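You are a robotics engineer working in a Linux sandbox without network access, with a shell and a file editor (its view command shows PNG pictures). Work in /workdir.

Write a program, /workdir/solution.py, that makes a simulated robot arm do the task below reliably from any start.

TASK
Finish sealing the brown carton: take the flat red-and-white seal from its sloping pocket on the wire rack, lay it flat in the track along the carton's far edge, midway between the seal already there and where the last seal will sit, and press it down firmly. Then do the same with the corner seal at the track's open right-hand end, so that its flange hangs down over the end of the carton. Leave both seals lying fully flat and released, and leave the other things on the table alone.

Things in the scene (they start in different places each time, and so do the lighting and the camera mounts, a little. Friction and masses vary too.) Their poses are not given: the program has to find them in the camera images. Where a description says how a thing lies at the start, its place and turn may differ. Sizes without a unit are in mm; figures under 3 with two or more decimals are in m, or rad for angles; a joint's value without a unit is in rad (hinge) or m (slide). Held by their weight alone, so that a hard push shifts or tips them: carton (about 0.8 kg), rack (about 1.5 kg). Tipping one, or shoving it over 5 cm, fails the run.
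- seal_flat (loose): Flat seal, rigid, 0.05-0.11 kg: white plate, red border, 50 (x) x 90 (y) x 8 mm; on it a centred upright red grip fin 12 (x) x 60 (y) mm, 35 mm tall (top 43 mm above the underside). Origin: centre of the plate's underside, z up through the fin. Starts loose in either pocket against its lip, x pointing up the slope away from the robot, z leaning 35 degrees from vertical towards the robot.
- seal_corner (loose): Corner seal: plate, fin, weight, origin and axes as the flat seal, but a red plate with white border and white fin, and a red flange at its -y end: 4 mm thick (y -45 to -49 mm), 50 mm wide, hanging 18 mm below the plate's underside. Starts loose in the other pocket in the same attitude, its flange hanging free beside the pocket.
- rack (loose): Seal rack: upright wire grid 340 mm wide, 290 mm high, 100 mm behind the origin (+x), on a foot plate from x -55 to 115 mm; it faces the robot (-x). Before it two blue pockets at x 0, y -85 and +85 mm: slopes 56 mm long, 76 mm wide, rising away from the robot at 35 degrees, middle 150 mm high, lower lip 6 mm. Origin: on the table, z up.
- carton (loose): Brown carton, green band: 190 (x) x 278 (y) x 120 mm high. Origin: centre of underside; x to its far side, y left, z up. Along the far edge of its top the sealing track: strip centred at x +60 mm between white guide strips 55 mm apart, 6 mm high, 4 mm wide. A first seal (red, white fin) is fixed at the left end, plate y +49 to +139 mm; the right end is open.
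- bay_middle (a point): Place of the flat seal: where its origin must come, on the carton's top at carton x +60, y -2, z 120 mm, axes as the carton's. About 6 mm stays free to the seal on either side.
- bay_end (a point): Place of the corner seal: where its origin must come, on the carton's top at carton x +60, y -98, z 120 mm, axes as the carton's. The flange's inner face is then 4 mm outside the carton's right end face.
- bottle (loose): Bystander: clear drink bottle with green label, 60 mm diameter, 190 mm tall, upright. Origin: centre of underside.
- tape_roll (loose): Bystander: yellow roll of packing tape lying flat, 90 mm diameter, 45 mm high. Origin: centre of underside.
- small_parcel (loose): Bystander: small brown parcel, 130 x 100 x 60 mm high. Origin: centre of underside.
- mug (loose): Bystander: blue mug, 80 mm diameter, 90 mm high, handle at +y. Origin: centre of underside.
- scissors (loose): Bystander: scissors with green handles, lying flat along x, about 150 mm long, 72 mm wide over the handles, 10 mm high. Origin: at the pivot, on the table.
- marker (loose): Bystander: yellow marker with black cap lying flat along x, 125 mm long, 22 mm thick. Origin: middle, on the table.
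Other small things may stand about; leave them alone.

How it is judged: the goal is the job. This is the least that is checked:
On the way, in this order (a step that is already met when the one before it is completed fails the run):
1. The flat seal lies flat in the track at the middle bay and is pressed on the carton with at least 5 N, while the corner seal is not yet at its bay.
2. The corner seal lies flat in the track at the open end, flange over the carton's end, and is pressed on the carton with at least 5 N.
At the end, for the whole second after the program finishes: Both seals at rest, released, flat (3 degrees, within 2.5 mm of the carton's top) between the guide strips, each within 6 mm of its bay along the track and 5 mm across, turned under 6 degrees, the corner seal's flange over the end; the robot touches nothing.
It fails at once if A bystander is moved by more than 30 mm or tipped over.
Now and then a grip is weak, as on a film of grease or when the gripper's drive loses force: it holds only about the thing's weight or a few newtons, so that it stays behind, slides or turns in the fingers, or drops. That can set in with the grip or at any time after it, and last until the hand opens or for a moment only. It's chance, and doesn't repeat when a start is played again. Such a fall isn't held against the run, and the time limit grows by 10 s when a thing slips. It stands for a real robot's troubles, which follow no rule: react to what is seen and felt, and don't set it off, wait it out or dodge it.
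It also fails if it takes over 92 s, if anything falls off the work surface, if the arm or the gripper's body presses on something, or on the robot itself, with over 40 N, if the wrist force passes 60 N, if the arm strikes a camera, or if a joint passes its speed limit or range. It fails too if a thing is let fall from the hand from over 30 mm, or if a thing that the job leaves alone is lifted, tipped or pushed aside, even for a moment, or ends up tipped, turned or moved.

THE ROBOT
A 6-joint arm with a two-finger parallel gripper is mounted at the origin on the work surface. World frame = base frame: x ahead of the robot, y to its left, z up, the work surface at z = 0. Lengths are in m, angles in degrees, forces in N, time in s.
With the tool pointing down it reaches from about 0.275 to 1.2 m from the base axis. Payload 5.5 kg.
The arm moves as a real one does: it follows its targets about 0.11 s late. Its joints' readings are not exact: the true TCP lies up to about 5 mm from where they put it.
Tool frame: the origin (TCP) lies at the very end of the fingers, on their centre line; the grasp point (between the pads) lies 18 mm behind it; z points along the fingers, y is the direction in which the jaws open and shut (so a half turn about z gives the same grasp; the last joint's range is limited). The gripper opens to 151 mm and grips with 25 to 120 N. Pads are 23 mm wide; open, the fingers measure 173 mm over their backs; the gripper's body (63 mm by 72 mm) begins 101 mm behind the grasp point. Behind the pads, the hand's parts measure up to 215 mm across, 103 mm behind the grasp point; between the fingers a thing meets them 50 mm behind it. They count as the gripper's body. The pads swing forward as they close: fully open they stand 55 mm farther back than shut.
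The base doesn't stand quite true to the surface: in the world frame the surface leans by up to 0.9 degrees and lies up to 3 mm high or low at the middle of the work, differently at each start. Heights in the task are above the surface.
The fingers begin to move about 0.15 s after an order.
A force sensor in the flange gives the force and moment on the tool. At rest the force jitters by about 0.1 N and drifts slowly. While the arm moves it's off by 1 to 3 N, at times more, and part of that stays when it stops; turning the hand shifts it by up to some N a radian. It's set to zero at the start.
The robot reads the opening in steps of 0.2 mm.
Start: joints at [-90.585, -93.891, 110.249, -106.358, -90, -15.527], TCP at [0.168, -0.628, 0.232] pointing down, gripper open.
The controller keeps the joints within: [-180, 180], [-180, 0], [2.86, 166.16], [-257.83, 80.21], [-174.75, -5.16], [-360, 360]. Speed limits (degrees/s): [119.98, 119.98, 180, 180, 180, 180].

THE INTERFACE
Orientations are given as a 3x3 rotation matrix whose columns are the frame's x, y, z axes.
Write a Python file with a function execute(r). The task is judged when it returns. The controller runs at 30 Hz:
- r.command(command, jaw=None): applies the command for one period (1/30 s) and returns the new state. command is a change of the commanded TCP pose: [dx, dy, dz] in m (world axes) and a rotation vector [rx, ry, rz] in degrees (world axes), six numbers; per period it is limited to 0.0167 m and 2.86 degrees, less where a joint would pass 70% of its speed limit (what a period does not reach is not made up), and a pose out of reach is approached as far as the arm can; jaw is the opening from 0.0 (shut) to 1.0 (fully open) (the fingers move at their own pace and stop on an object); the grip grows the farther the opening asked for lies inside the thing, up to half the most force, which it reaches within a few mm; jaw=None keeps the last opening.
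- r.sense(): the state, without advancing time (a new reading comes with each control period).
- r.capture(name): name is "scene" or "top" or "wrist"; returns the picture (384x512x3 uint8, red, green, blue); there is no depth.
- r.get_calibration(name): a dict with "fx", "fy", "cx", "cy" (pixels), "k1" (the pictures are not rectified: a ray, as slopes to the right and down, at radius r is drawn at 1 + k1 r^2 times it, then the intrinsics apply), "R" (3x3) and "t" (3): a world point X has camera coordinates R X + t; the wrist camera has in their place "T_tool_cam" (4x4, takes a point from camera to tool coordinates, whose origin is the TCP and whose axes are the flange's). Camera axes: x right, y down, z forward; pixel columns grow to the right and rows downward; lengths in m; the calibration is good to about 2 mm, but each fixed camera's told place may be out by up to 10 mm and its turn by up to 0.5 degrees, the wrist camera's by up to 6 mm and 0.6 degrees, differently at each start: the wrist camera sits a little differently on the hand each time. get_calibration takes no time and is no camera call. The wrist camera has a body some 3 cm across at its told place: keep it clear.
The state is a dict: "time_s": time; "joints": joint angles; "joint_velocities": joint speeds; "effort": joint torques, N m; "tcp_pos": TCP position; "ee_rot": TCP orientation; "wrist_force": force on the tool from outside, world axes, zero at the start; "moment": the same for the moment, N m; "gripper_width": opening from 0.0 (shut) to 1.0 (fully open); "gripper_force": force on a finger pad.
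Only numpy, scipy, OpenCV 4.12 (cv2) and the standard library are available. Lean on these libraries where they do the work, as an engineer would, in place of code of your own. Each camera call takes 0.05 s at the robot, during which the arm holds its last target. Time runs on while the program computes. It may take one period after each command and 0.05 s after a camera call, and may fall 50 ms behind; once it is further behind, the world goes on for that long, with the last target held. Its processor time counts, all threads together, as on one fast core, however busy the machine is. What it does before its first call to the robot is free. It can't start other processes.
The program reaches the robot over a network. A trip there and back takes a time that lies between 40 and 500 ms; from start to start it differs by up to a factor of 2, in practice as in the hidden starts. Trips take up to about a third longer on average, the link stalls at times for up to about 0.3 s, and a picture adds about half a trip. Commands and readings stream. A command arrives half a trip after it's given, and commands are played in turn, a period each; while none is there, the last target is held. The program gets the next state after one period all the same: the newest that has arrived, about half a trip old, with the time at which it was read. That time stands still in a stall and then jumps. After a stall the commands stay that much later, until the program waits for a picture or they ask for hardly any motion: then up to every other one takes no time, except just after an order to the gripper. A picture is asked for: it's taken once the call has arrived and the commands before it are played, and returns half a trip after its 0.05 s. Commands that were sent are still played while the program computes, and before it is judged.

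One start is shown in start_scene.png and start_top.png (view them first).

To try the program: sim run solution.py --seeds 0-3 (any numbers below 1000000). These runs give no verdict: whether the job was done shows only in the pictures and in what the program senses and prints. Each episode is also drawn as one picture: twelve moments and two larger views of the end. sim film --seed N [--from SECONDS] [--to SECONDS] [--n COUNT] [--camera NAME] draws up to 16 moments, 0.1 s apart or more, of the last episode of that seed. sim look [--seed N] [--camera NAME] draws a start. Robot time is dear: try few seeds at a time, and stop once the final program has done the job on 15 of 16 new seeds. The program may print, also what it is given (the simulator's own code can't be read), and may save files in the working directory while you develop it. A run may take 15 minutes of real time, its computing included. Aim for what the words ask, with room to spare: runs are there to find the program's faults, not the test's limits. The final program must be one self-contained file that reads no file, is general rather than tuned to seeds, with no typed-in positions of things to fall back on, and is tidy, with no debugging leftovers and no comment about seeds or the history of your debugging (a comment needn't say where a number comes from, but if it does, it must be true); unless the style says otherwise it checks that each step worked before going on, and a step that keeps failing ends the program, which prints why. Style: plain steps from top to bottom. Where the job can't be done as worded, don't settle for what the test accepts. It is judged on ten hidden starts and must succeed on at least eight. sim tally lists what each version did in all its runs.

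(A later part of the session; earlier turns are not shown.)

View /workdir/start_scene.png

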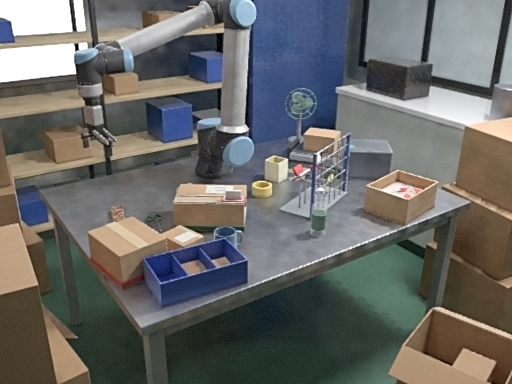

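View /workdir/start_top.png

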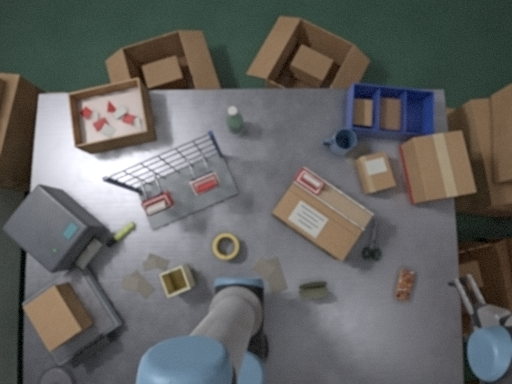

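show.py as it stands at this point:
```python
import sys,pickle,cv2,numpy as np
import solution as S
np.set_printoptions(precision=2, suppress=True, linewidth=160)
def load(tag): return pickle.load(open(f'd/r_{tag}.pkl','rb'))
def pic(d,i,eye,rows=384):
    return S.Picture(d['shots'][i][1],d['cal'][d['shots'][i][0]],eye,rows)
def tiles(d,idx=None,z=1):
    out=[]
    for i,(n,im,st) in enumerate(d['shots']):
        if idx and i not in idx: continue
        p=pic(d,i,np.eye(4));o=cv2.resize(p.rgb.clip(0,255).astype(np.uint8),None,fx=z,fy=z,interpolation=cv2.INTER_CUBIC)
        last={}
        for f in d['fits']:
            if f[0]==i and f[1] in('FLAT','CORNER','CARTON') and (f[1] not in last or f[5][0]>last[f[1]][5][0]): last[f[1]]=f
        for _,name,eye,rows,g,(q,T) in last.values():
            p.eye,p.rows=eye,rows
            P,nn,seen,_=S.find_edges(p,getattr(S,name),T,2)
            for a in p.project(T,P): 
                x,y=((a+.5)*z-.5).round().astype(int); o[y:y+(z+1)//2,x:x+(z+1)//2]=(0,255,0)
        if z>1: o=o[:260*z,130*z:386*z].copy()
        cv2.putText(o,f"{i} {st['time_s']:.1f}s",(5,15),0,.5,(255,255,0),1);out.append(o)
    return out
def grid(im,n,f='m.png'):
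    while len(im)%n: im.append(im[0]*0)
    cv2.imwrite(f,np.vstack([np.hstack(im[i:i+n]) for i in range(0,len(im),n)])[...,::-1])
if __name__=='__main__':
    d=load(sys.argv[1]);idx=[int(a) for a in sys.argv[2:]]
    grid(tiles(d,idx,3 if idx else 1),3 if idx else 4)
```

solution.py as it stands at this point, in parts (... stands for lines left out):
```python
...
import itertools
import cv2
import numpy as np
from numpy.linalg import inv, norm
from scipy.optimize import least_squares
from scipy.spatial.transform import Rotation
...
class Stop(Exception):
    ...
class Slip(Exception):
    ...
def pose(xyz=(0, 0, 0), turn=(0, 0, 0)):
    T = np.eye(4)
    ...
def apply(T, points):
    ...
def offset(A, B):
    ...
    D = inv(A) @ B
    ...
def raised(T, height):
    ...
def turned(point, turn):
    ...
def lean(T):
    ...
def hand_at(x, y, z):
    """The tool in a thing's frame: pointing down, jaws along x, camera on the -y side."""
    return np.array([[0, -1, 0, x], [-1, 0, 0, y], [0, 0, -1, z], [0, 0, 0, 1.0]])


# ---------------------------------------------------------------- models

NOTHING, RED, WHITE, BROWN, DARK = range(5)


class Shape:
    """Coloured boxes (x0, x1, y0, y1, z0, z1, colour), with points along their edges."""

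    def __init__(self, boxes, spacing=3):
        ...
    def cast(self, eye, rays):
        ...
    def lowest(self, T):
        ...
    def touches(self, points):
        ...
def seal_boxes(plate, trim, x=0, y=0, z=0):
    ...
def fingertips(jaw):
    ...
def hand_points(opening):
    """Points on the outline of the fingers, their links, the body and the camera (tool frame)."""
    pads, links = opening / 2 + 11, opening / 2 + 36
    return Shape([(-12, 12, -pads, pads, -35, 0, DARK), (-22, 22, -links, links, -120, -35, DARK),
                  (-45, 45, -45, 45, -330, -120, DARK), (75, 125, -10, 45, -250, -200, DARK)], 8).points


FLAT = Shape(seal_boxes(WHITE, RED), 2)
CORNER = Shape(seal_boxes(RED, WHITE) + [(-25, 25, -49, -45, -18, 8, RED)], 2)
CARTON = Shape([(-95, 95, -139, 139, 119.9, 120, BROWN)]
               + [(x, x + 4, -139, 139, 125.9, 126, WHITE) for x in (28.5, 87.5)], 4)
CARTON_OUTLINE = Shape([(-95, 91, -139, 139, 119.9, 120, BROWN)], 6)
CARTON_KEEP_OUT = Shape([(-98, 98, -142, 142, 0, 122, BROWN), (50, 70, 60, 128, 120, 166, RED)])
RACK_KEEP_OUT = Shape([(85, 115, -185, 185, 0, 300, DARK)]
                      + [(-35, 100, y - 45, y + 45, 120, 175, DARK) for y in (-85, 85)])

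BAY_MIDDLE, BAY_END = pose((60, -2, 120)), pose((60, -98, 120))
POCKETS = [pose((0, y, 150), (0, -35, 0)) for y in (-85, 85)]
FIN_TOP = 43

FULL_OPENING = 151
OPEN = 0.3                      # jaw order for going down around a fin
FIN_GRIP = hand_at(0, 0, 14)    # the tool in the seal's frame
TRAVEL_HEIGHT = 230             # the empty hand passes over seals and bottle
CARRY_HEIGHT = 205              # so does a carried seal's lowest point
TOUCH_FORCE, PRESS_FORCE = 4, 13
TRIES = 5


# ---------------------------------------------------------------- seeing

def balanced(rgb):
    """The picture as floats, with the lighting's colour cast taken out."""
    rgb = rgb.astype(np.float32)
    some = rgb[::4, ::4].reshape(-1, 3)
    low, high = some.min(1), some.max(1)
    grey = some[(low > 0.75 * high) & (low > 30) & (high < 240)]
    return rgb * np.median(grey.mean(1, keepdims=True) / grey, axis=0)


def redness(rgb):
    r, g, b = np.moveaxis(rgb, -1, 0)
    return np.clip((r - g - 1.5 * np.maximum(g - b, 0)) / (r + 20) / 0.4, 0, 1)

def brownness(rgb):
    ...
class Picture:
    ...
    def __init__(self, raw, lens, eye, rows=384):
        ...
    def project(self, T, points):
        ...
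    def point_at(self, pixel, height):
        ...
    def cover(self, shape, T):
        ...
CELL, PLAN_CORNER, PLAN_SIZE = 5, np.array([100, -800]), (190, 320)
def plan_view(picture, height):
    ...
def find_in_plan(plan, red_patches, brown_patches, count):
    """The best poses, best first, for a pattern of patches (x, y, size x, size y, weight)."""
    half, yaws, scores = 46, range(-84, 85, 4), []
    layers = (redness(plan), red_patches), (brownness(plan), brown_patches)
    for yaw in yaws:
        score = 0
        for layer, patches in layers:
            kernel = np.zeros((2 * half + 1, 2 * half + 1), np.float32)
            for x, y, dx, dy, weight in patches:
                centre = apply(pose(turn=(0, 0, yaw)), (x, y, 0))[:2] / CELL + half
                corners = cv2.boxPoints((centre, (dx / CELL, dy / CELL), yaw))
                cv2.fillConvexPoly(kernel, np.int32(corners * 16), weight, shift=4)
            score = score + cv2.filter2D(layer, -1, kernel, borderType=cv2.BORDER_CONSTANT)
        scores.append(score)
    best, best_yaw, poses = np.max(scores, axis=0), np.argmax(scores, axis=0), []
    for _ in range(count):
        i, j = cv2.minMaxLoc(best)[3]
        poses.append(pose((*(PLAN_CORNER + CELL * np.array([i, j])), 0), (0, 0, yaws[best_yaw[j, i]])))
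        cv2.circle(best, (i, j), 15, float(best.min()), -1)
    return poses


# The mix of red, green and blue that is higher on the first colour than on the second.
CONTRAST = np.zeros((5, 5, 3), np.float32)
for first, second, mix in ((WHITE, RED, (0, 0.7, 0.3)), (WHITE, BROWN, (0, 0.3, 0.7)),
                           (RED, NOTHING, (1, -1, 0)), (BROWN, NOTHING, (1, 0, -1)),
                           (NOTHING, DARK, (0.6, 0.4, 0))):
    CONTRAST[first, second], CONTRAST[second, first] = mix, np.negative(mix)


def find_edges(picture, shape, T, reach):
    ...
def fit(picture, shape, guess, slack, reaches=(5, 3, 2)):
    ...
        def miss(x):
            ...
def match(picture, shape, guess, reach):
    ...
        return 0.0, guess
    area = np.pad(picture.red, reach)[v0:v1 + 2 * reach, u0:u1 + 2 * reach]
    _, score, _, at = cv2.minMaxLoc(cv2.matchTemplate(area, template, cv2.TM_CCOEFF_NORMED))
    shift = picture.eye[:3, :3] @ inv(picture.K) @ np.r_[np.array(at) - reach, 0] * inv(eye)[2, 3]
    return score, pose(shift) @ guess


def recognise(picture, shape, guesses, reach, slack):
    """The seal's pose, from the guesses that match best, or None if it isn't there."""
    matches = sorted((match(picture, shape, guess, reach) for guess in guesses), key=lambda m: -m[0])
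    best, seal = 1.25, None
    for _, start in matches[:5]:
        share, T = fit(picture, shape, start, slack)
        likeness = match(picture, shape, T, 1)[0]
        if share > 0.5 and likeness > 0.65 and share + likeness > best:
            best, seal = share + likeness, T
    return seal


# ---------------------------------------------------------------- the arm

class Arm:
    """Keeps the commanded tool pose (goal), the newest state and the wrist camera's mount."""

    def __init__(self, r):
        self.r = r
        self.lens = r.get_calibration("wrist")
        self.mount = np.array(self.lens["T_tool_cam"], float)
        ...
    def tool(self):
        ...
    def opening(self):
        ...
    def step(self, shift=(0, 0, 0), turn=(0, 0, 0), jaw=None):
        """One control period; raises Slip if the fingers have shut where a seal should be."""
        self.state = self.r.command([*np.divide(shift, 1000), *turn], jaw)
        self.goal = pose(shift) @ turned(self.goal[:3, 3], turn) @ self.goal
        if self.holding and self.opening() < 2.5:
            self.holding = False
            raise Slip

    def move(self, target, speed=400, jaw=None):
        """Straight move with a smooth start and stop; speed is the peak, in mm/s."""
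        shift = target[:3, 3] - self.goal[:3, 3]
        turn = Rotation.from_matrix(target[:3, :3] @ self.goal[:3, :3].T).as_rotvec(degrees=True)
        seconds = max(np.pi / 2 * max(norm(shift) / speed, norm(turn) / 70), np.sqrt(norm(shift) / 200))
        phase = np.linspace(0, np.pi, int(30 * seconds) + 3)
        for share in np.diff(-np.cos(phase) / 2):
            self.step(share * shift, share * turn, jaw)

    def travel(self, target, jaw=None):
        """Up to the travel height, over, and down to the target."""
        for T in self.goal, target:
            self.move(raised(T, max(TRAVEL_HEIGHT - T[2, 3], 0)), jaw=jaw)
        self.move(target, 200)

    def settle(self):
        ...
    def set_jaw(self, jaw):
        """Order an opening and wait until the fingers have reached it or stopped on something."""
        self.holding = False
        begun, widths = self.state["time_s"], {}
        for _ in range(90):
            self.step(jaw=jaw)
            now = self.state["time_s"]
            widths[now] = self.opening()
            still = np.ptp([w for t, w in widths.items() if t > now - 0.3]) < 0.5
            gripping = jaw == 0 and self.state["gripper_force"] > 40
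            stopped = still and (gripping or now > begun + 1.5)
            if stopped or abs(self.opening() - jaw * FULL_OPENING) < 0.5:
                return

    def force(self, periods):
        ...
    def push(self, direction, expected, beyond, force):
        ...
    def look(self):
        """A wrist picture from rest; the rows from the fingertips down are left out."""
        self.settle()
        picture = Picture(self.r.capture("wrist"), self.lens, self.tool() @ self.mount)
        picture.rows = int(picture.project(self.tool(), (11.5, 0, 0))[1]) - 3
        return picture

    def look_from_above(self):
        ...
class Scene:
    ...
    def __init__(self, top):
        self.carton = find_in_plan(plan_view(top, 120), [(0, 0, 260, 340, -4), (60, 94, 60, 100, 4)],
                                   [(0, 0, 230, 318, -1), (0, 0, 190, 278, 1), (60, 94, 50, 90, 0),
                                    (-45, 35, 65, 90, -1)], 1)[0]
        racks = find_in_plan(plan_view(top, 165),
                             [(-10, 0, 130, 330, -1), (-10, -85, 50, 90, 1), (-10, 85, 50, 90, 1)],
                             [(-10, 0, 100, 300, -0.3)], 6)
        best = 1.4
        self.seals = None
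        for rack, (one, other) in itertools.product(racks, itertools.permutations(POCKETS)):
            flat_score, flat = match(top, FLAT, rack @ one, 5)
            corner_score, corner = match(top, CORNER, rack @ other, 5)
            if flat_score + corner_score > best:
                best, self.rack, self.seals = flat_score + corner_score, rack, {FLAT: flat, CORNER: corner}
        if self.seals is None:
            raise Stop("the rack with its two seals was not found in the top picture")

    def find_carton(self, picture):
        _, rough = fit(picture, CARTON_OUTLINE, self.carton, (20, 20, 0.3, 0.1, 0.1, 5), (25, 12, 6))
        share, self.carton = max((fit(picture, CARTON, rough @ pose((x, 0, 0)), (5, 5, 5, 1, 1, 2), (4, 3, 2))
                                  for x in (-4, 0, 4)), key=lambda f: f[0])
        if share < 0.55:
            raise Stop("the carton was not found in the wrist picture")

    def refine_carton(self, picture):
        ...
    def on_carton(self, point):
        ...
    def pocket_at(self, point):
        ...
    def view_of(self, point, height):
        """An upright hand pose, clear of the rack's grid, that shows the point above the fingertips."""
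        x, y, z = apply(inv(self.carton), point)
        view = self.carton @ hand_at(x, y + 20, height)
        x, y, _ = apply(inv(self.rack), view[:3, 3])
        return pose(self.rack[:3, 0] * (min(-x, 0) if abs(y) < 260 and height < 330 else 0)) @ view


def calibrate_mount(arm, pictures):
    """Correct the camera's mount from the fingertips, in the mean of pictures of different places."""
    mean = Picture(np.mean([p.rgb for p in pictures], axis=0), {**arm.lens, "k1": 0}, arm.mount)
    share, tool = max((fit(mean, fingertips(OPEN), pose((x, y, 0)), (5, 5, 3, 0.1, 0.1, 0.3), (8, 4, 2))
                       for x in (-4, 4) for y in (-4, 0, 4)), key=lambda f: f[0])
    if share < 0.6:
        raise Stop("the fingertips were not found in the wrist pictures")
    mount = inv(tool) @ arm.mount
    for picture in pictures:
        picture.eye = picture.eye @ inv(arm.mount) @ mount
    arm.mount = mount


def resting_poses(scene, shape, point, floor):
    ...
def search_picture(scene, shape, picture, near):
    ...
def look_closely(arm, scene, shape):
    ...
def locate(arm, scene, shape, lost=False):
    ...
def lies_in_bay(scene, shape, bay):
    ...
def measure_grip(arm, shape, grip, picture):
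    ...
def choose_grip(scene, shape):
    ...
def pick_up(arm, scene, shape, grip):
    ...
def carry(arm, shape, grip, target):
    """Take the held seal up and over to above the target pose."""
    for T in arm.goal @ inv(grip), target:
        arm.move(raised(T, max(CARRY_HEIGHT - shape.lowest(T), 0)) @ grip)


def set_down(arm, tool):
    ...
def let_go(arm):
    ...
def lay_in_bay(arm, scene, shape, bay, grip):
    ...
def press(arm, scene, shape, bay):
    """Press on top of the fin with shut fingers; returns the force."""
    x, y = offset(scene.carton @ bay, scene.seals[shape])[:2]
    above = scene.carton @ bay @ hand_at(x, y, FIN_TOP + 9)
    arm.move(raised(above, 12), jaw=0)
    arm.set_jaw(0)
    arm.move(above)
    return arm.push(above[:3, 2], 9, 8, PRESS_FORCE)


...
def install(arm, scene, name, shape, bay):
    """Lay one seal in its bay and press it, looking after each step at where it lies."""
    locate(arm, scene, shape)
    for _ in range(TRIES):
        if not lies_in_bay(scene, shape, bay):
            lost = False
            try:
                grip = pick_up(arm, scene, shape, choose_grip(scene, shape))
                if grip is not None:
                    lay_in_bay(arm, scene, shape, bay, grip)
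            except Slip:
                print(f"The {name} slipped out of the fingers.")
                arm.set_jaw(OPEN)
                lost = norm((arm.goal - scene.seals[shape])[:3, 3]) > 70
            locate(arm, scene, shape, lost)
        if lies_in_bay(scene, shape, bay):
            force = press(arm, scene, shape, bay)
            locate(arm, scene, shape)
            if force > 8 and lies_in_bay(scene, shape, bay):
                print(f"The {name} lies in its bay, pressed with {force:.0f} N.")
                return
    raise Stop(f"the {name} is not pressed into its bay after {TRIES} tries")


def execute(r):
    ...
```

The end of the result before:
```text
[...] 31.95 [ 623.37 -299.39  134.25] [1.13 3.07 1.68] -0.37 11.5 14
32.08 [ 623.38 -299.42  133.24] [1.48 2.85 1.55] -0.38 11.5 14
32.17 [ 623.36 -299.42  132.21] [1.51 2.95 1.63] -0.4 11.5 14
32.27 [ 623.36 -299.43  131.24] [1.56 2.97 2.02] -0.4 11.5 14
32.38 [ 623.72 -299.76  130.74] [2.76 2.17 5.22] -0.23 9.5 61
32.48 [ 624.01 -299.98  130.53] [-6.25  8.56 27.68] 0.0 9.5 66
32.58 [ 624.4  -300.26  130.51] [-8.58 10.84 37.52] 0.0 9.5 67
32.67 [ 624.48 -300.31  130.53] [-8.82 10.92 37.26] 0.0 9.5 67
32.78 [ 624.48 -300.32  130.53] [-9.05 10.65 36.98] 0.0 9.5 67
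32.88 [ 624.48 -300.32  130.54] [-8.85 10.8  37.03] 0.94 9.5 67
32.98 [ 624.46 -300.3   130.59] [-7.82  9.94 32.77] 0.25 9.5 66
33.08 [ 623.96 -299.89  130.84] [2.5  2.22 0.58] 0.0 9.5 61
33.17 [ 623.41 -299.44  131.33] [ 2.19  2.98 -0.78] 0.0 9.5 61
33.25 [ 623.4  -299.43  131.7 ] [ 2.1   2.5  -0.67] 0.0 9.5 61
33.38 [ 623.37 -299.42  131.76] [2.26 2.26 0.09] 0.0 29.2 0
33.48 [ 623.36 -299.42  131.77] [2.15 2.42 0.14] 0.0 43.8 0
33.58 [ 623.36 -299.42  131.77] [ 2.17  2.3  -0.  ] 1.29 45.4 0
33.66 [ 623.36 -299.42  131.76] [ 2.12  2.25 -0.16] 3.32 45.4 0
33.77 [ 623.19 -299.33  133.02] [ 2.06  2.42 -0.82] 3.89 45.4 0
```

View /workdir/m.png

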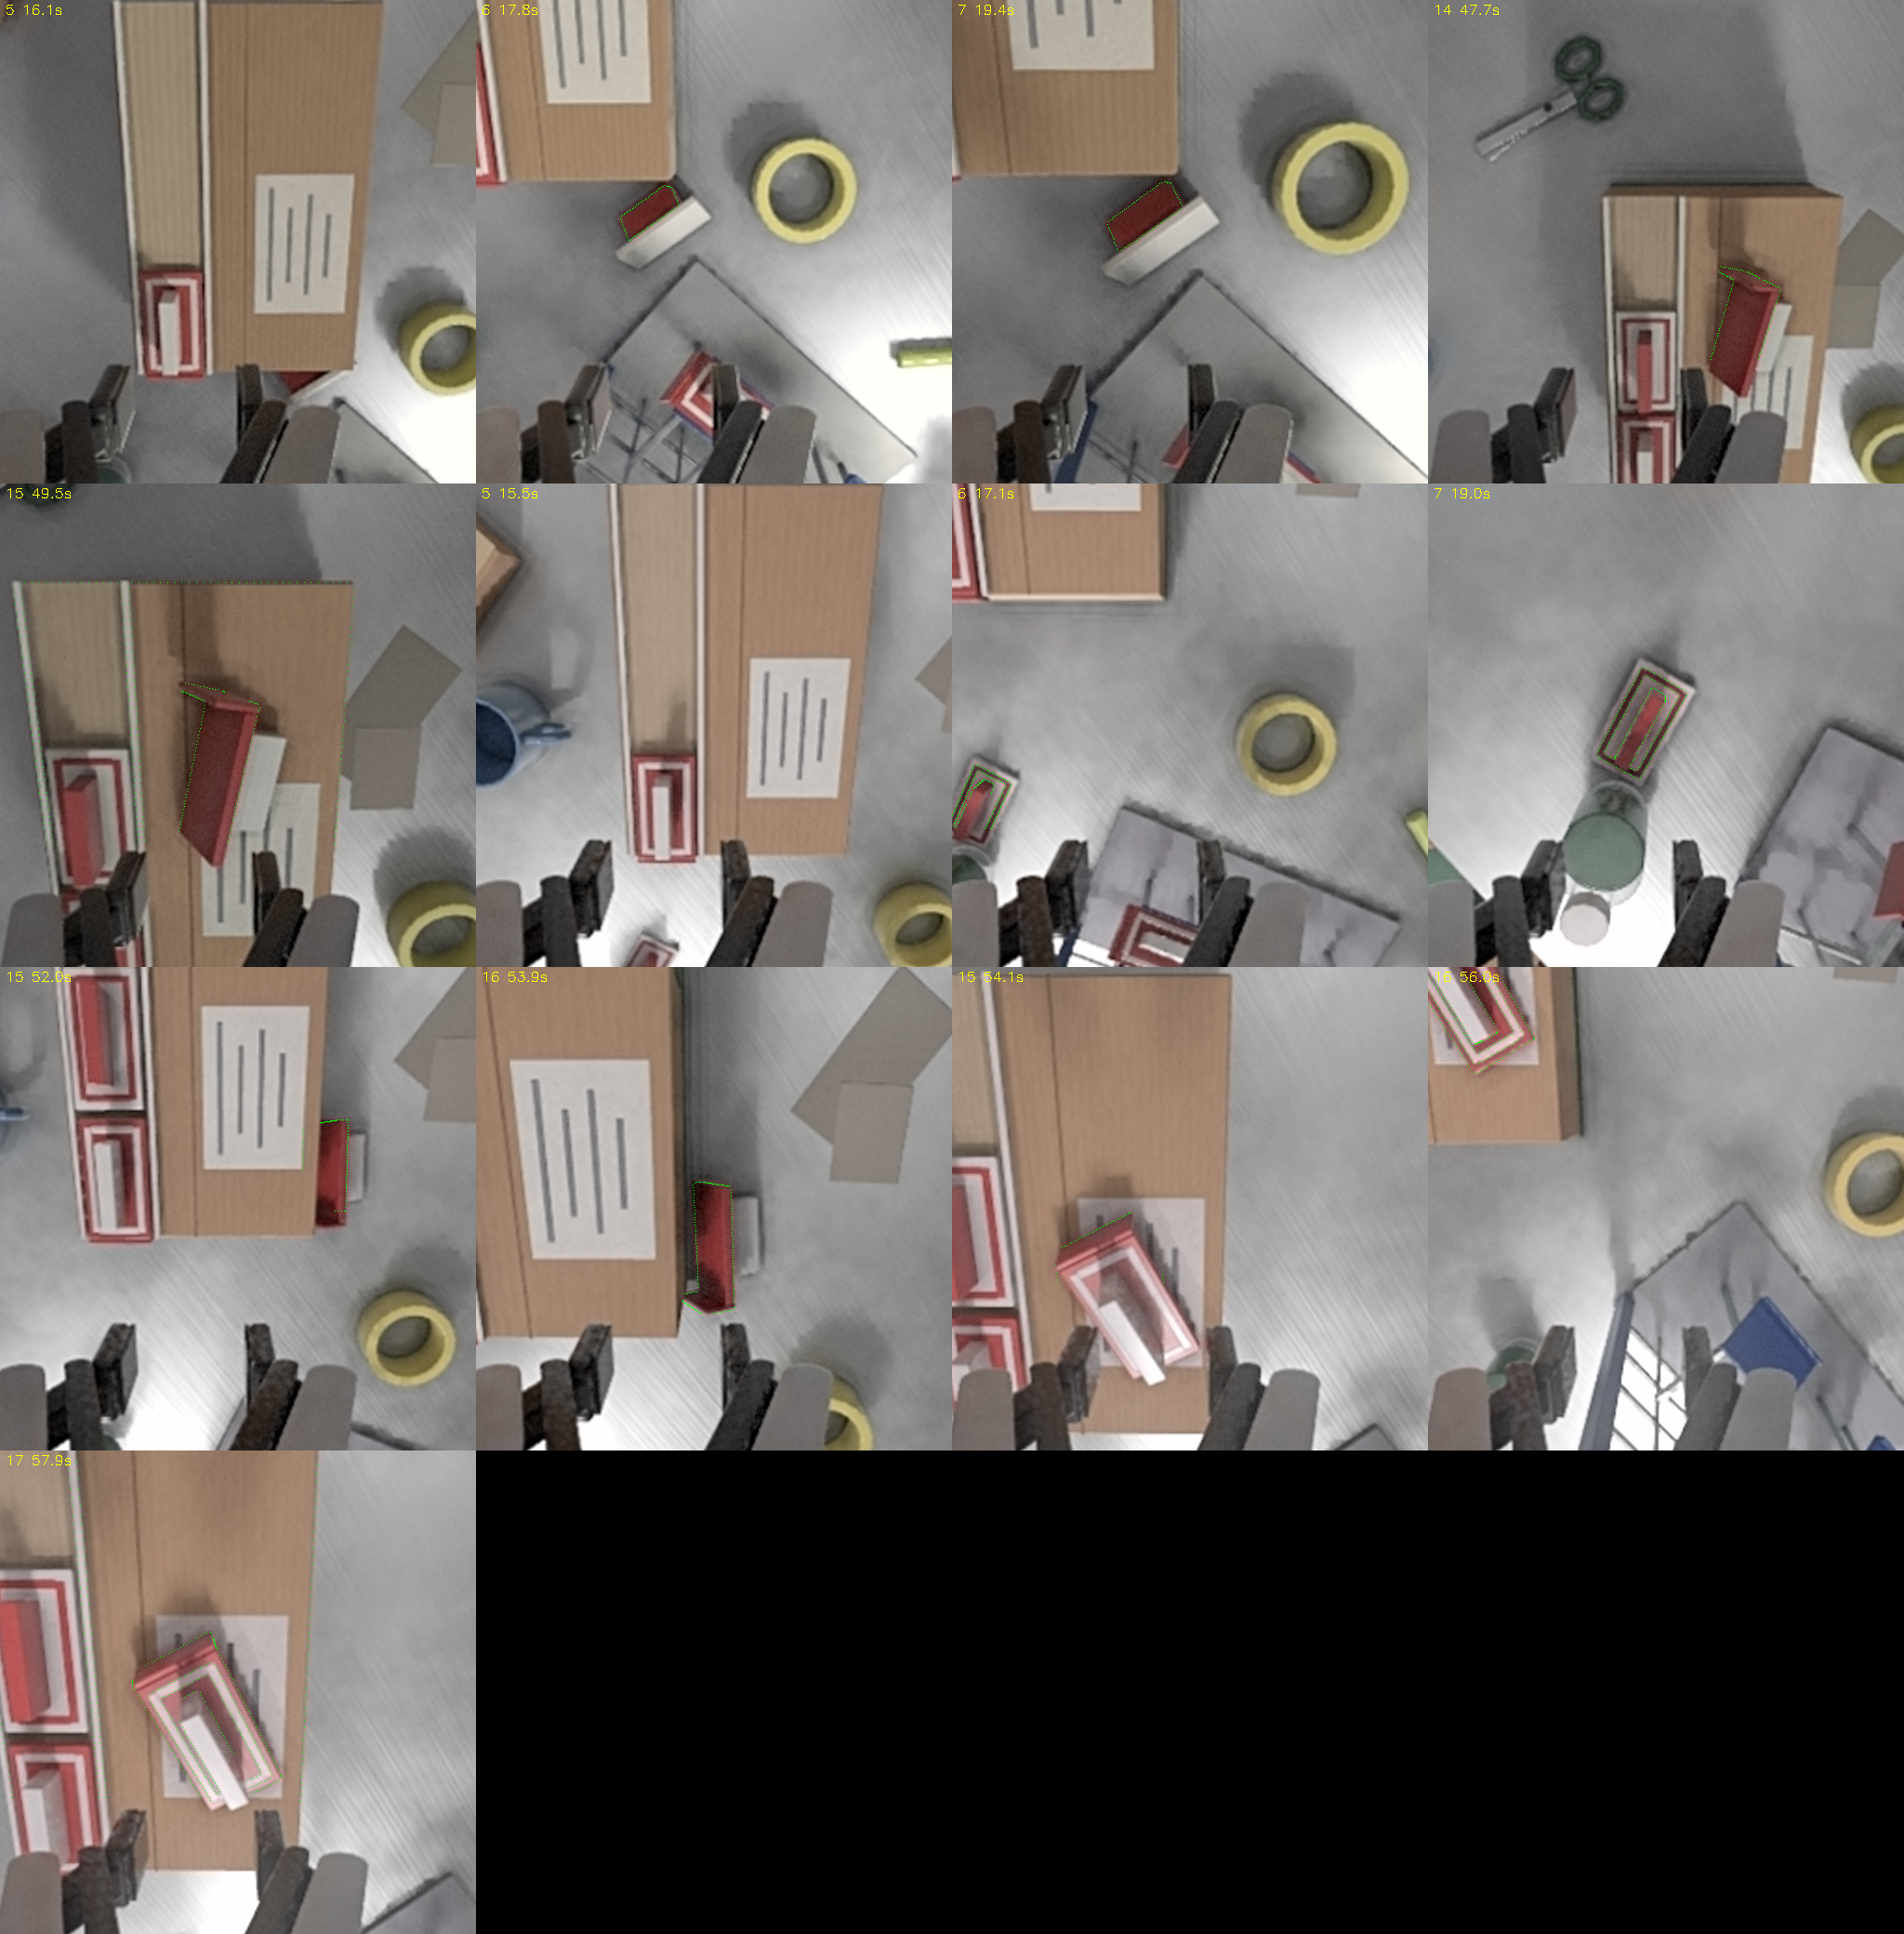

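```bash
cd /workdir; python3 - <<'E'
h=open('head.py').read()
h=h.replace("NOTHING, RED, WHITE, BROWN, DARK = range(5)","NOTHING, RED, WHITE, BROWN, DARK, UNDERSIDE = range(6)")
h=h.replace("FLAT = Shape(seal_boxes(WHITE, RED), 2)","FLAT = Shape(seal_boxes(WHITE, RED) + [(-25, 25, -45, 45, -0.02, -0.01, UNDERSIDE)], 2)")
h=h.replace("np.zeros((5, 5, 3)","np.zeros((6, 6, 3)")
h=h.replace("(NOTHING, DARK, (0.6, 0.4, 0))):","(NOTHING, DARK, (0.6, 0.4, 0)), (UNDERSIDE, NOTHING, (0, 0.3, 0.3))):")
a=h.index("FIN_TOP = 43");b=h.index("# ---------------------------------------------------------------- seeing")
h=h[:a]+'''FIN_TOP = 43
UPRIGHT = {FLAT: pose(), CORNER: pose(turn=(-11.3, 0, 0))}      # standing on a level surface

# Grips are the tool's pose in the seal's frame: on the fin, or on a long edge of the plate.
HALF_TURN = pose(turn=(0, 0, 180))
FIN_GRIPS = [hand_at(0, 0, 14), hand_at(0, 0, 14) @ HALF_TURN]
EDGE_GRIPS = [side @ pose((13, 0, 4), (0, 90, 0)) @ hand_at(0, 0, 0) @ flip
              for side in (pose(), HALF_TURN) for flip in (pose(), HALF_TURN)]
FULL_OPENING = 151
OPEN, NARROW = 0.3, 0.17        # jaw orders for going around the fin and around the plate's edge
FIRM_GRIP = 30                  # N on a pad

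TRAVEL_HEIGHT = 230             # the fingertips pass over the seals and the bottle
CARRY_HEIGHT = 205              # so does a carried seal's lowest point
TOUCH_FORCE, PRESS_FORCE = 3, 11
SURE, LIKELY = 1.6, 1.3         # scores from recognise()
TRIES = 6


'''+h[b:]
a=h.index("def recognise(")
h=h[:a]+'''def best_of(scored):
    return max(scored, key=lambda pair: pair[0])


def recognise(picture, shape, guesses, reach, slack):
    """Fit the guesses that match best; returns a score of up to 2 (edges plus colour) and the pose."""
    matches = sorted((match(picture, shape, guess, reach) for guess in guesses), key=lambda m: -m[0])
    fits = [fit(picture, shape, start, slack) for _, start in matches[:8]]
    return best_of((share + match(picture, shape, T, 1)[0], T) for share, T in fits)


'''
open('head.py','w').write(h)
E
cat > tail.py <<'E'
# ---------------------------------------------------------------- the arm

def hand_angles(T):
    """Roll, pitch and yaw of a tool pose; all zero for hand_at() in the world's frame."""
    return Rotation.from_matrix((T @ inv(hand_at(0, 0, 0)))[:3, :3]).as_euler("xyz", degrees=True)


class Arm:
    """Keeps the commanded tool pose (goal), the newest state and the wrist camera's mount."""

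    def __init__(self, r):
        self.r = r
        self.lens = r.get_calibration("wrist")
        self.mount = np.array(self.lens["T_tool_cam"], float)
        self.mount[:3, 3] *= 1000
        self.state = r.sense()
        self.goal = self.tool()
        self.holding = False

    def tool(self):
        T = pose(1000 * np.asarray(self.state["tcp_pos"]))
        T[:3, :3] = self.state["ee_rot"]
        return T

    def opening(self):
        return self.state["gripper_width"] * FULL_OPENING

    def grips_firmly(self):
        return self.opening() > 2.5 and self.state["gripper_force"] > FIRM_GRIP

    def step(self, shift=(0, 0, 0), turn=(0, 0, 0), jaw=None):
        """One control period; raises Slip if the fingers have shut where a seal should be."""
        self.state = self.r.command([*np.divide(shift, 1000), *turn], jaw)
        self.goal = pose(shift) @ turned(self.goal[:3, 3], turn) @ self.goal
        if self.holding and self.opening() < 2.5:
            raise Slip

    def move(self, target, speed=400, jaw=None):
        """Straight move with a smooth start and stop; speed is the peak, in mm/s.

        Yaw doesn't go the short way through 180 degrees, so the last joint never winds up.
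        """
        shift = target[:3, 3] - self.goal[:3, 3]
        start = hand_angles(self.goal)
        change = hand_angles(target) - start
        change[2] -= 360 * np.trunc(change[2] / 330)
        seconds = max(np.pi / 2 * norm(shift) / speed, np.pi / 2 * norm(change) / 70,
                      np.sqrt(norm(shift) / 200))
        done = (1 - np.cos(np.linspace(0, np.pi, int(30 * seconds) + 3))) / 2
        attitudes = Rotation.from_euler("xyz", start + done[:, None] * change, degrees=True)
        turns = (attitudes[1:] * attitudes[:-1].inv()).as_rotvec(degrees=True)
        for share, turn in zip(np.diff(done), turns):
            self.step(share * shift, turn, jaw)

    def settle(self):
        """Wait until the arm has caught up with its commands; if it doesn't, go on from where it is."""
        for _ in range(45):
            self.step()
            if norm(offset(self.goal, self.tool()) * (1, 1, 1, 5, 5, 5)) < 0.2:
                return
        self.goal = self.tool()

    def travel(self, target, jaw=None):
        """Up to the travel height, over, and down to the target."""
        for T in self.goal, target:
            self.move(raised(T, max(TRAVEL_HEIGHT - T[2, 3], 0)), jaw=jaw)
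        self.settle()
        self.move(target, 200)

    def set_jaw(self, jaw):
        """Order an opening and wait until the fingers have reached it or stopped on something."""
        self.holding = False
        begun, widths = self.state["time_s"], {}
        for _ in range(90):
            self.step(jaw=jaw)
            now = self.state["time_s"]
            widths[now] = self.opening()
            still = np.ptp([w for t, w in widths.items() if t > now - 0.2]) < 0.5
            stopped = still and (now > begun + 1.5 or (jaw == 0 and self.grips_firmly()))
            if stopped or abs(self.opening() - jaw * FULL_OPENING) < 0.5:
                return

    def force(self, periods):
        readings = []
        for _ in range(periods):
            self.step()
            readings.append(self.state["wrist_force"])
        return np.mean(readings, axis=0)

    def push(self, direction, expected, beyond, force, hold):
        """Creep on until something resists with `force`, stay `hold` periods, take the load off.

        Contact is expected after `expected` mm and given up `beyond` mm later. The commands never
        run more than a little ahead of the newest reading, which bounds the force however late
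        the readings come. Returns the force that was held.
        """
        self.settle()
        zero, start = self.force(4), self.goal[:3, 3].copy()
        for _ in range(900):
            felt = (zero - self.state["wrist_force"]) @ direction
            left = expected - (self.goal[:3, 3] - start) @ direction
            if felt > force or left < -beyond:
                break
            lead = (self.goal - self.tool())[:3, 3] @ direction
            allowed = np.clip(0.4 * left, 1.0, 2.5) + max(felt, 0) / 20
            self.step(direction * np.clip(allowed - lead, 0, 0.1 if felt > 2 else 0.4))
        self.force(8)
        held = (zero - self.force(hold)) @ direction
        self.move(pose(-direction * max(held, 0) / 10) @ self.goal)
        return held

    def look(self):
        """A wrist picture from rest; the rows from the fingertips down are left out."""
        self.settle()
        picture = Picture(self.r.capture("wrist"), self.lens, self.tool() @ self.mount)
        picture.rows = int(picture.project(self.tool(), (11.5, 0, 0))[1]) - 3
        return picture

    def look_from_above(self):
        lens = self.r.get_calibration("top")
        T = pose(1000 * np.asarray(lens["t"]))
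        T[:3, :3] = lens["R"]
        return Picture(self.r.capture("top"), lens, inv(T))


# ---------------------------------------------------------------- finding things

class Scene:
    """Where the carton and the rack are, and the last known pose of each seal."""

    def __init__(self, top):
        """Rough poses, from the top camera's picture."""
        first_seal_only = [(0, 0, 260, 340, -4), (60, 94, 60, 100, 4)]
        lid_with_label = [(0, 0, 230, 318, -1), (0, 0, 190, 278, 1), (60, 94, 50, 90, 0),
                          (-45, 35, 65, 90, -1)]
        self.carton = find_in_plan(plan_view(top, 120), first_seal_only, lid_with_label, 1)[0]

        two_seals = [(-10, 0, 130, 330, -1), (-10, -85, 50, 90, 1), (-10, 85, 50, 90, 1)]
        racks = find_in_plan(plan_view(top, 165), two_seals, [(-10, 0, 100, 300, -0.3)], 6)
        options = []
        for rack, (one, other) in itertools.product(racks, itertools.permutations(POCKETS)):
            flat_score, flat = match(top, FLAT, rack @ one, 5)
            corner_score, corner = match(top, CORNER, rack @ other, 5)
            options.append((flat_score + corner_score, rack, {FLAT: flat, CORNER: corner}))
        score, self.rack, self.seals = best_of(options)
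        if score < 1.4:
            raise Stop("the rack with its two seals was not found in the top picture")

    def measure_carton(self, picture):
        _, rough = fit(picture, CARTON_OUTLINE, self.carton, (20, 20, 0.3, 0.1, 0.1, 5), (25, 12, 6))
        share, self.carton = best_of(
            fit(picture, CARTON, rough @ pose((x, 0, 0)), (5, 5, 5, 1, 1, 2), (4, 3, 2))
            for x in (-4, 0, 4))
        if share < 0.55:
            raise Stop("the carton was not found in the wrist picture")

    def refine_carton(self, picture, shape, seal):
        """Correct the carton's pose from a picture in which the seal hides part of it."""
        picture.cover(shape, seal)
        share, carton = fit(picture, CARTON, self.carton, (3, 3, 1, 0.2, 0.2, 0.3), (4, 3, 2))
        if share > 0.6:
            self.carton = carton

    def on_carton(self, point):
        x, y, z = apply(inv(self.carton), point)
        return abs(x) < 105 and abs(y) < 150 and z > 90

    def pocket_at(self, point):
        for pocket in POCKETS:
            if norm(apply(inv(self.rack @ pocket), point)) < 50:
                return self.rack @ pocket
        return None

    def in_bay(self, shape, bay):
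        return np.all(np.abs(offset(self.carton @ bay, self.seals[shape])) < (3.3, 4, 6, 4, 3, 4))

    def view_of(self, point, height):
        """An upright hand pose, clear of the rack's grid, that shows the point above the fingertips."""
        x, y, _ = apply(inv(self.carton), point)
        view = self.carton @ hand_at(x, y + 20, height)
        x, y, z = apply(inv(self.rack), view[:3, 3])
        return pose(-x * self.rack[:3, 0]) @ view if x > 0 and abs(y) < 260 and z < 330 else view

    def has_room_for(self, tool, jaw):
        """Can the hand come to this pose from above, clear of the carton, the rack and the base?"""
        hand = hand_points(jaw * FULL_OPENING)
        points = np.vstack([apply(tool, hand - (0, 0, back)) for back in (0, 20, 45)])
        return (lean(tool @ hand_at(0, 0, 0)) < 45 and norm(apply(tool, (0, 0, -450))[:2]) > 220
                and not CARTON_KEEP_OUT.touches(apply(inv(self.carton), points))
                and not RACK_KEEP_OUT.touches(apply(inv(self.rack), points)))


def calibrate_mount(arm, pictures):
    """Correct the camera's mount from the fingertips, in the mean of pictures of different places."""
    mean = Picture(np.mean([p.rgb for p in pictures], axis=0), {**arm.lens, "k1": 0}, arm.mount)
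    tips = fingertips(OPEN)
    share, tool = best_of(fit(mean, tips, pose((x, y, 0)), (5, 5, 3, 0.1, 0.1, 0.3), (8, 4, 2))
                          for x in (-4, 4) for y in (-4, 0, 4))
    if share < 0.6:
        raise Stop("the fingertips were not found in the wrist pictures")
    mount = inv(tool) @ arm.mount
    for picture in pictures:
        picture.eye = picture.eye @ inv(arm.mount) @ mount
    arm.mount = mount


def resting_poses(shape, point, floor):
    """The ways a fallen seal can lie around point on a level floor: upright, on a side, on an end."""
    toppled = [pose(turn=t) for t in ((0, 118.5, 0), (0, -118.5, 0), (113.2, 0, 0), (-113.2, 0, 0))]
    poses = [pose(point, (0, 0, yaw)) @ tilt @ pose((0, 0, -15))
             for tilt in (UPRIGHT[shape], *toppled)
             for yaw in range(0, 360 if shape is CORNER else 180, 12)]
    return [raised(T, floor - shape.lowest(T)) for T in poses]


def search_picture(scene, shape, picture, near):
    """Try the red patches nearest to `near` as the fallen seal; returns (score, pose)."""
    others = scene.seals[CORNER if shape is FLAT else FLAT], scene.carton @ FIRST_SEAL
    red = np.uint8(picture.red > 0.35)
    red[picture.rows:] = 0
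    for T in others:
        cv2.fillConvexPoly(red, cv2.convexHull(np.int32(picture.project(T, FLAT.points))), 0)
    red = cv2.morphologyEx(red, cv2.MORPH_OPEN, np.ones((2, 2)))
    red = cv2.morphologyEx(red, cv2.MORPH_CLOSE, np.ones((9, 9)))
    _, _, stats, centres = cv2.connectedComponentsWithStats(red)
    patches = centres[1:][stats[1:, cv2.CC_STAT_AREA] > 80]

    found = 0, None
    for patch in sorted(patches, key=lambda c: norm((picture.point_at(c, 70) - near)[:2]))[:3]:
        floor = scene.carton[2, 3]
        if scene.on_carton(picture.point_at(patch, floor + 140)):
            floor += 120
        guesses = resting_poses(shape, picture.point_at(patch, floor + 20), floor)
        pocket = scene.pocket_at(picture.point_at(patch, 165))
        if pocket is not None:
            guesses += [pocket @ pose(turn=(0, 0, yaw)) for yaw in range(-30, 31, 10)]
        score, seal = recognise(picture, shape, guesses, 14, (10, 10, 2, 2, 2, 8))
        if score > found[0] and all(norm((seal - T)[:3, 3]) > 25 for T in others):
            found = score, seal
        if found[0] > SURE:
            break
    return found


def look_closely(arm, scene, shape):
    """Look at the seal where it's thought to be and note its pose; False if it isn't there."""
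    guess = scene.seals[shape]
    pocket = scene.pocket_at(guess[:3, 3])
    if pocket is None:
        arm.travel(scene.view_of(guess[:3, 3], TRAVEL_HEIGHT), OPEN)
    else:
        arm.travel(pocket @ hand_at(0, 25, 97), OPEN)
    picture = arm.look()
    guesses = [guess @ pose(turn=(0, 0, yaw)) for yaw in (-6, 0, 6)]
    score, seal = recognise(picture, shape, guesses, 35, (5, 5, 4, 1, 1, 4))
    if score < SURE:
        score, seal = best_of([(score, seal), search_picture(scene, shape, picture, guess[:3, 3])])
    if score < LIKELY:
        return False
    if scene.on_carton(seal[:3, 3]):
        scene.refine_carton(picture, shape, seal)
    if shape is FLAT and seal[:3, 1] @ scene.carton[:3, 1] < 0:
        seal = seal @ HALF_TURN
    scene.seals[shape] = seal
    return True


def locate(arm, scene, shape, fell_at=None):
    """Bring the seal's pose up to date; if it has gone, search from higher up along its way."""
    if fell_at is None and look_closely(arm, scene, shape):
        return
    ends = scene.carton[:3, 3], scene.rack[:3, 3]
    for place in scene.seals[shape][:3, 3] if fell_at is None else fell_at, np.mean(ends, axis=0), *ends:
        arm.travel(scene.view_of(place, 340), OPEN)
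        score, seal = search_picture(scene, shape, arm.look(), place)
        if score > LIKELY:
            scene.seals[shape] = seal
            if look_closely(arm, scene, shape):
                return
    raise Stop("a seal can't be found")


# ---------------------------------------------------------------- handling a seal

def choose_grip(scene, shape, grips, jaw):
    """The grip that has room and turns the hand least."""
    seal = scene.seals[shape]
    if scene.pocket_at(seal[:3, 3]) is not None and lean(inv(scene.rack @ POCKETS[0]) @ seal) < 20:
        free = grips
    else:
        free = [grip for grip in grips if scene.has_room_for(seal @ grip, jaw)]
    if not free:
        raise Stop("a seal has fallen where the hand can't take it")
    return min(free, key=lambda grip: abs(hand_angles(inv(scene.carton) @ seal @ grip)[2]))


def take(arm, tool, jaw):
    """Go to the tool pose, shut the fingers and lift a little; False if the grip is empty or weak."""
    arm.travel(tool @ pose((0, 0, -42)), jaw)
    arm.move(tool, 100)
    arm.settle()
    arm.set_jaw(0)
    if not arm.grips_firmly():
        print("The grip is empty or weak; letting go.")
        let_go(arm, jaw)
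        return False
    arm.holding = True
    arm.move(raised(tool @ pose((0, 0, -22)), 8), 120)
    return True


def carry(arm, shape, grip, target):
    """Take the held seal up and over to above the target pose."""
    for T in arm.goal @ inv(grip), target:
        arm.move(raised(T, max(CARRY_HEIGHT - shape.lowest(T), 0)) @ grip)
    arm.settle()


def set_down(arm, tool, down, beyond, jaw):
    """Creep along `down` to the tool pose, or until the seal touches, and let go."""
    height = (tool - arm.goal)[:3, 3] @ down
    arm.move(pose(-height * down) @ tool)
    arm.push(down, height, beyond, TOUCH_FORCE, 1)
    let_go(arm, jaw)


def let_go(arm, jaw):
    arm.set_jaw(jaw)
    arm.move(arm.goal @ pose((0, 0, -35)))


def measure_grip(arm, shape, grip, picture):
    """The grip on the fin as it's seen now, or None if the seal isn't recognised in the hand."""
    share, seal = fit(picture, shape, arm.tool() @ inv(grip), (1.5, 6, 6, 2, 0.5, 0.5))
    if share < 0.78:
        slipped = [arm.tool() @ turned((0, 0, -15), (0, angle, 0)) @ pose((0, 0, slide)) @ inv(grip)
                   for angle in range(-48, 49, 8) for slide in (0, 10, 20, 35)]
        score, seal = recognise(picture, shape, slipped, 8, (1.5, 6, 6, 6, 0.5, 0.5))
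        if score < LIKELY:
            return None
    grip = inv(seal) @ arm.tool()
    if grip[2, 3] > FIN_TOP + 4:
        raise Slip
    return grip


def lay_in_bay(arm, scene, shape, bay):
    """Take the seal by its fin, line it up with its bay by sight, and set it down."""
    seal = scene.seals[shape]
    planned = choose_grip(scene, shape, FIN_GRIPS, OPEN)
    if not take(arm, seal @ planned, OPEN):
        return
    grip = measure_grip(arm, shape, planned, arm.look())
    if grip is None or norm(offset(planned, grip)) > 9 or not arm.grips_firmly():
        print("The grip has weakened or the seal has moved in it; putting it back.")
        set_down(arm, seal @ (planned if grip is None else grip), -seal[:3, 2], 3, OPEN)
        return

    carry(arm, shape, grip, scene.carton @ bay)
    scene.seals[shape] = scene.carton @ bay
    # The last look is from where a seal that drops would still lie below the fingertips.
    for last_look in False, True:
        picture = arm.look()
        seen = measure_grip(arm, shape, grip, picture)
        if seen is None:
            break
        grip = seen
        scene.refine_carton(picture, shape, arm.tool() @ inv(grip))
        if not last_look:
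            arm.move(scene.carton @ bay @ pose((0, 0, 33)) @ grip, 150)
    set_down(arm, scene.carton @ bay @ grip, -scene.carton[:3, 2], 4, OPEN)


def stand_up(arm, scene, shape):
    """Take a toppled seal by its plate's edge and set it on the carton, so that it settles upright."""
    grip = choose_grip(scene, shape, EDGE_GRIPS, NARROW)
    if not take(arm, scene.seals[shape] @ grip, NARROW):
        return
    leaning = scene.carton @ pose((-35, -90, 150), (52, 0, 0)) @ hand_at(0, 0, 0)
    seal = min((leaning @ pose(turn=(0, 0, spin)) @ inv(grip) for spin in range(0, 360, 2)),
               key=lambda T: lean(T @ inv(UPRIGHT[shape])))
    seal = raised(seal, 120 - shape.lowest(inv(scene.carton) @ seal))
    carry(arm, shape, grip, seal)
    scene.seals[shape] = seal
    arm.move(raised(seal, 18) @ grip, 150)
    set_down(arm, seal @ grip, -scene.carton[:3, 2], 10, NARROW)


def press(arm, scene, shape, bay):
    """Press on top of the fin with shut fingers; returns the force."""
    x, y = offset(scene.carton @ bay, scene.seals[shape])[:2]
    above = scene.carton @ bay @ hand_at(x, y, FIN_TOP + 9)
    arm.move(above, 150, jaw=0)
    arm.set_jaw(0)
    return arm.push(above[:3, 2], 9, 8, PRESS_FORCE, 15)


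# ---------------------------------------------------------------- the job

def install(arm, scene, name, shape, bay):
    """Lay one seal in its bay and press it, looking after each step at where it lies."""
    locate(arm, scene, shape)
    for _ in range(TRIES):
        if not scene.in_bay(shape, bay):
            fell_at = None
            try:
                if lean(scene.seals[shape]) > 70:
                    print(f"The {name} has toppled; standing it up.")
                    stand_up(arm, scene, shape)
                else:
                    lay_in_bay(arm, scene, shape, bay)
            except Slip:
                print(f"The {name} slipped out of the fingers.")
                if norm((arm.tool() - scene.seals[shape])[:2, 3]) > 60:
                    fell_at = arm.tool()[:3, 3]
                let_go(arm, OPEN)
            locate(arm, scene, shape, fell_at)
        if scene.in_bay(shape, bay):
            force = press(arm, scene, shape, bay)
            locate(arm, scene, shape)
            if force > 8 and scene.in_bay(shape, bay):
                print(f"The {name} lies in its bay, pressed with {force:.0f} N.")
                return
    raise Stop(f"the {name} is not pressed into its bay after {TRIES} tries")


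def execute(r):
    arm = Arm(r)
    try:
        # 1. Find the carton, the rack and the seals roughly, from above.
        arm.step(jaw=OPEN)
        scene = Scene(arm.look_from_above())

        # 2. Calibrate the wrist camera on the fingertips, and measure the carton with it.
        arm.set_jaw(OPEN)
        at_start = arm.look()
        arm.move(raised(arm.goal, 40))
        arm.move(scene.carton @ hand_at(20, 10, 260))
        at_carton = arm.look()
        calibrate_mount(arm, [at_start, at_carton])
        scene.measure_carton(at_carton)

        # 3. The flat seal goes in the middle of the track.
        install(arm, scene, "flat seal", FLAT, BAY_MIDDLE)

        # 4. The corner seal goes at its open end.
        install(arm, scene, "corner seal", CORNER, BAY_END)

        # 5. Make sure that this hasn't disturbed the flat seal.
        locate(arm, scene, FLAT)
        if not scene.in_bay(FLAT, BAY_MIDDLE):
            install(arm, scene, "flat seal", FLAT, BAY_MIDDLE)
        print("The carton is sealed.")
    except Stop as why:
        print("Stopped:", why)
E
sed -i 's/^BAY_MIDDLE, BAY_END = .*/FIRST_SEAL, BAY_MIDDLE, BAY_END = (pose((60, y, 120)) for y in (94, -2, -98))/' head.py
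cat head.py tail.py > solution.py
cat > t6.py <<'E'
from show import *
from solution import *
import solution,time
o=[]
for t,shape,idx in(('76483',FLAT,(5,6,7)),('67359',CORNER,(14,15)),('67359',FLAT,(5,6)),('84850',FLAT,(5,6,7)),('84850',CORNER,(15,16)),('97779',CORNER,(15,16,17))):
    d=load(t);sc=Scene.__new__(Scene);sc.carton=d['carton'];sc.rack=d['rack']
    lens=d['cal']['top'];T=pose(1000*lens['t']);T[:3,:3]=lens['R'];s0=Scene(Picture(d['shots'][0][1],lens,inv(T)))
    sc.seals={FLAT:d['seals'][0],CORNER:s0.seals[CORNER]}
    f0=[f for f in d['fits'] if f[0]==3][0];st=d['shots'][3][2]
    def tl(st): T=pose(1000*st['tcp_pos']);T[:3,:3]=st['ee_rot'];return T
    mount=inv(tl(st))@f0[2]
    for i in idx:
        tool=tl(d['shots'][i][2]);p=pic(d,i,tool@mount,f0[3]);t0=time.time()
        s,T=search_picture(sc,shape,p,tool[:3,3]);print(t,i,round(s,2),None if T is None else (round(lean(T)),offset(sc.carton,T)),round(time.time()-t0,2))
        if T is not None and i==idx[-1]:
            print('    flipped',recognise(p,shape,[turned(apply(T,(0,0,20)),(0,0,180))@T],14,(10,10,2,2,2,8))[0],[sc.has_room_for(T@g,NARROW) for g in EDGE_GRIPS],[sc.has_room_for(T@g,OPEN) for g in FIN_GRIPS])
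E
python3 t6.py
```

```text
76483 5 0 None 0.0
76483 6 1.99 (118, array([-83.07, 199.6 ,  25.88, 119.55, -64.06,  73.38])) 0.27
76483 7 1.99 (118, array([-83.96, 200.37,  24.66, 119.44, -61.9 ,  70.99])) 0.24
    flipped 1.2553318446293635 [False, False, np.False_, np.False_] [np.False_, np.False_]
67359 14 1.9 (114, array([ -12.81,  -34.39,  152.09,  -12.01, -112.99,  -11.83])) 0.32
67359 15 1.83 (117, array([ -13.8 ,  -32.8 ,  141.28,  -12.15, -115.56,   -7.87])) 0.46
    flipped 0.6180598139762878 [True, True, np.False_, np.False_] [np.False_, np.False_]
67359 5 1.78 (1, array([  -2.39,   91.34,  127.31,   -2.79,    0.52, -171.97])) 0.18
67359 6 1.8 (2, array([  -2.34,   93.38,  120.46,   -0.59,   -2.22, -171.97])) 0.25
    flipped 1.7845290448214557 [np.False_, np.False_, np.False_, np.False_] [True, True]
84850 5 0.76 (112, array([ 400.15, -113.09,   25.84,  -21.47, -133.15,   88.48])) 0.16
84850 6 1.85 (3, array([102.3 , 337.95,  -0.7 ,  -0.89,   2.03, 150.73])) 0.21
84850 7 1.84 (1, array([ 99.56, 338.47,  -2.96,   2.78,   2.12, 151.1 ])) 0.24
    flipped 1.831049401397458 [np.False_, np.False_, np.False_, np.False_] [True, True]
84850 15 1.36 (112, array([-97.37,  74.57, 173.55, -87.83,  83.69, -53.87])) 1.04
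84850 16 1.91 (117, array([-115.77,   99.4 ,   24.49, -151.28,   -5.49,   96.04])) 0.52
    flipped 1.1901895425023412 [np.False_, np.False_, False, False] [np.False_, np.False_]
97779 15 1.22 (114, array([ -24.06,    3.18,  165.67, -104.45,  -48.82,   28.4 ])) 0.57
97779 16 1.9 (11, array([-36.81,  39.56, 127.37, -10.  ,  -3.44,  27.13])) 0.57
97779 17 1.56 (9, array([-38.49,  38.15, 132.88,  -7.89,  -1.98,  26.72])) 0.65
    flipped 1.4158768167032574 [np.False_, np.False_, np.False_, np.False_] [True, True]
```

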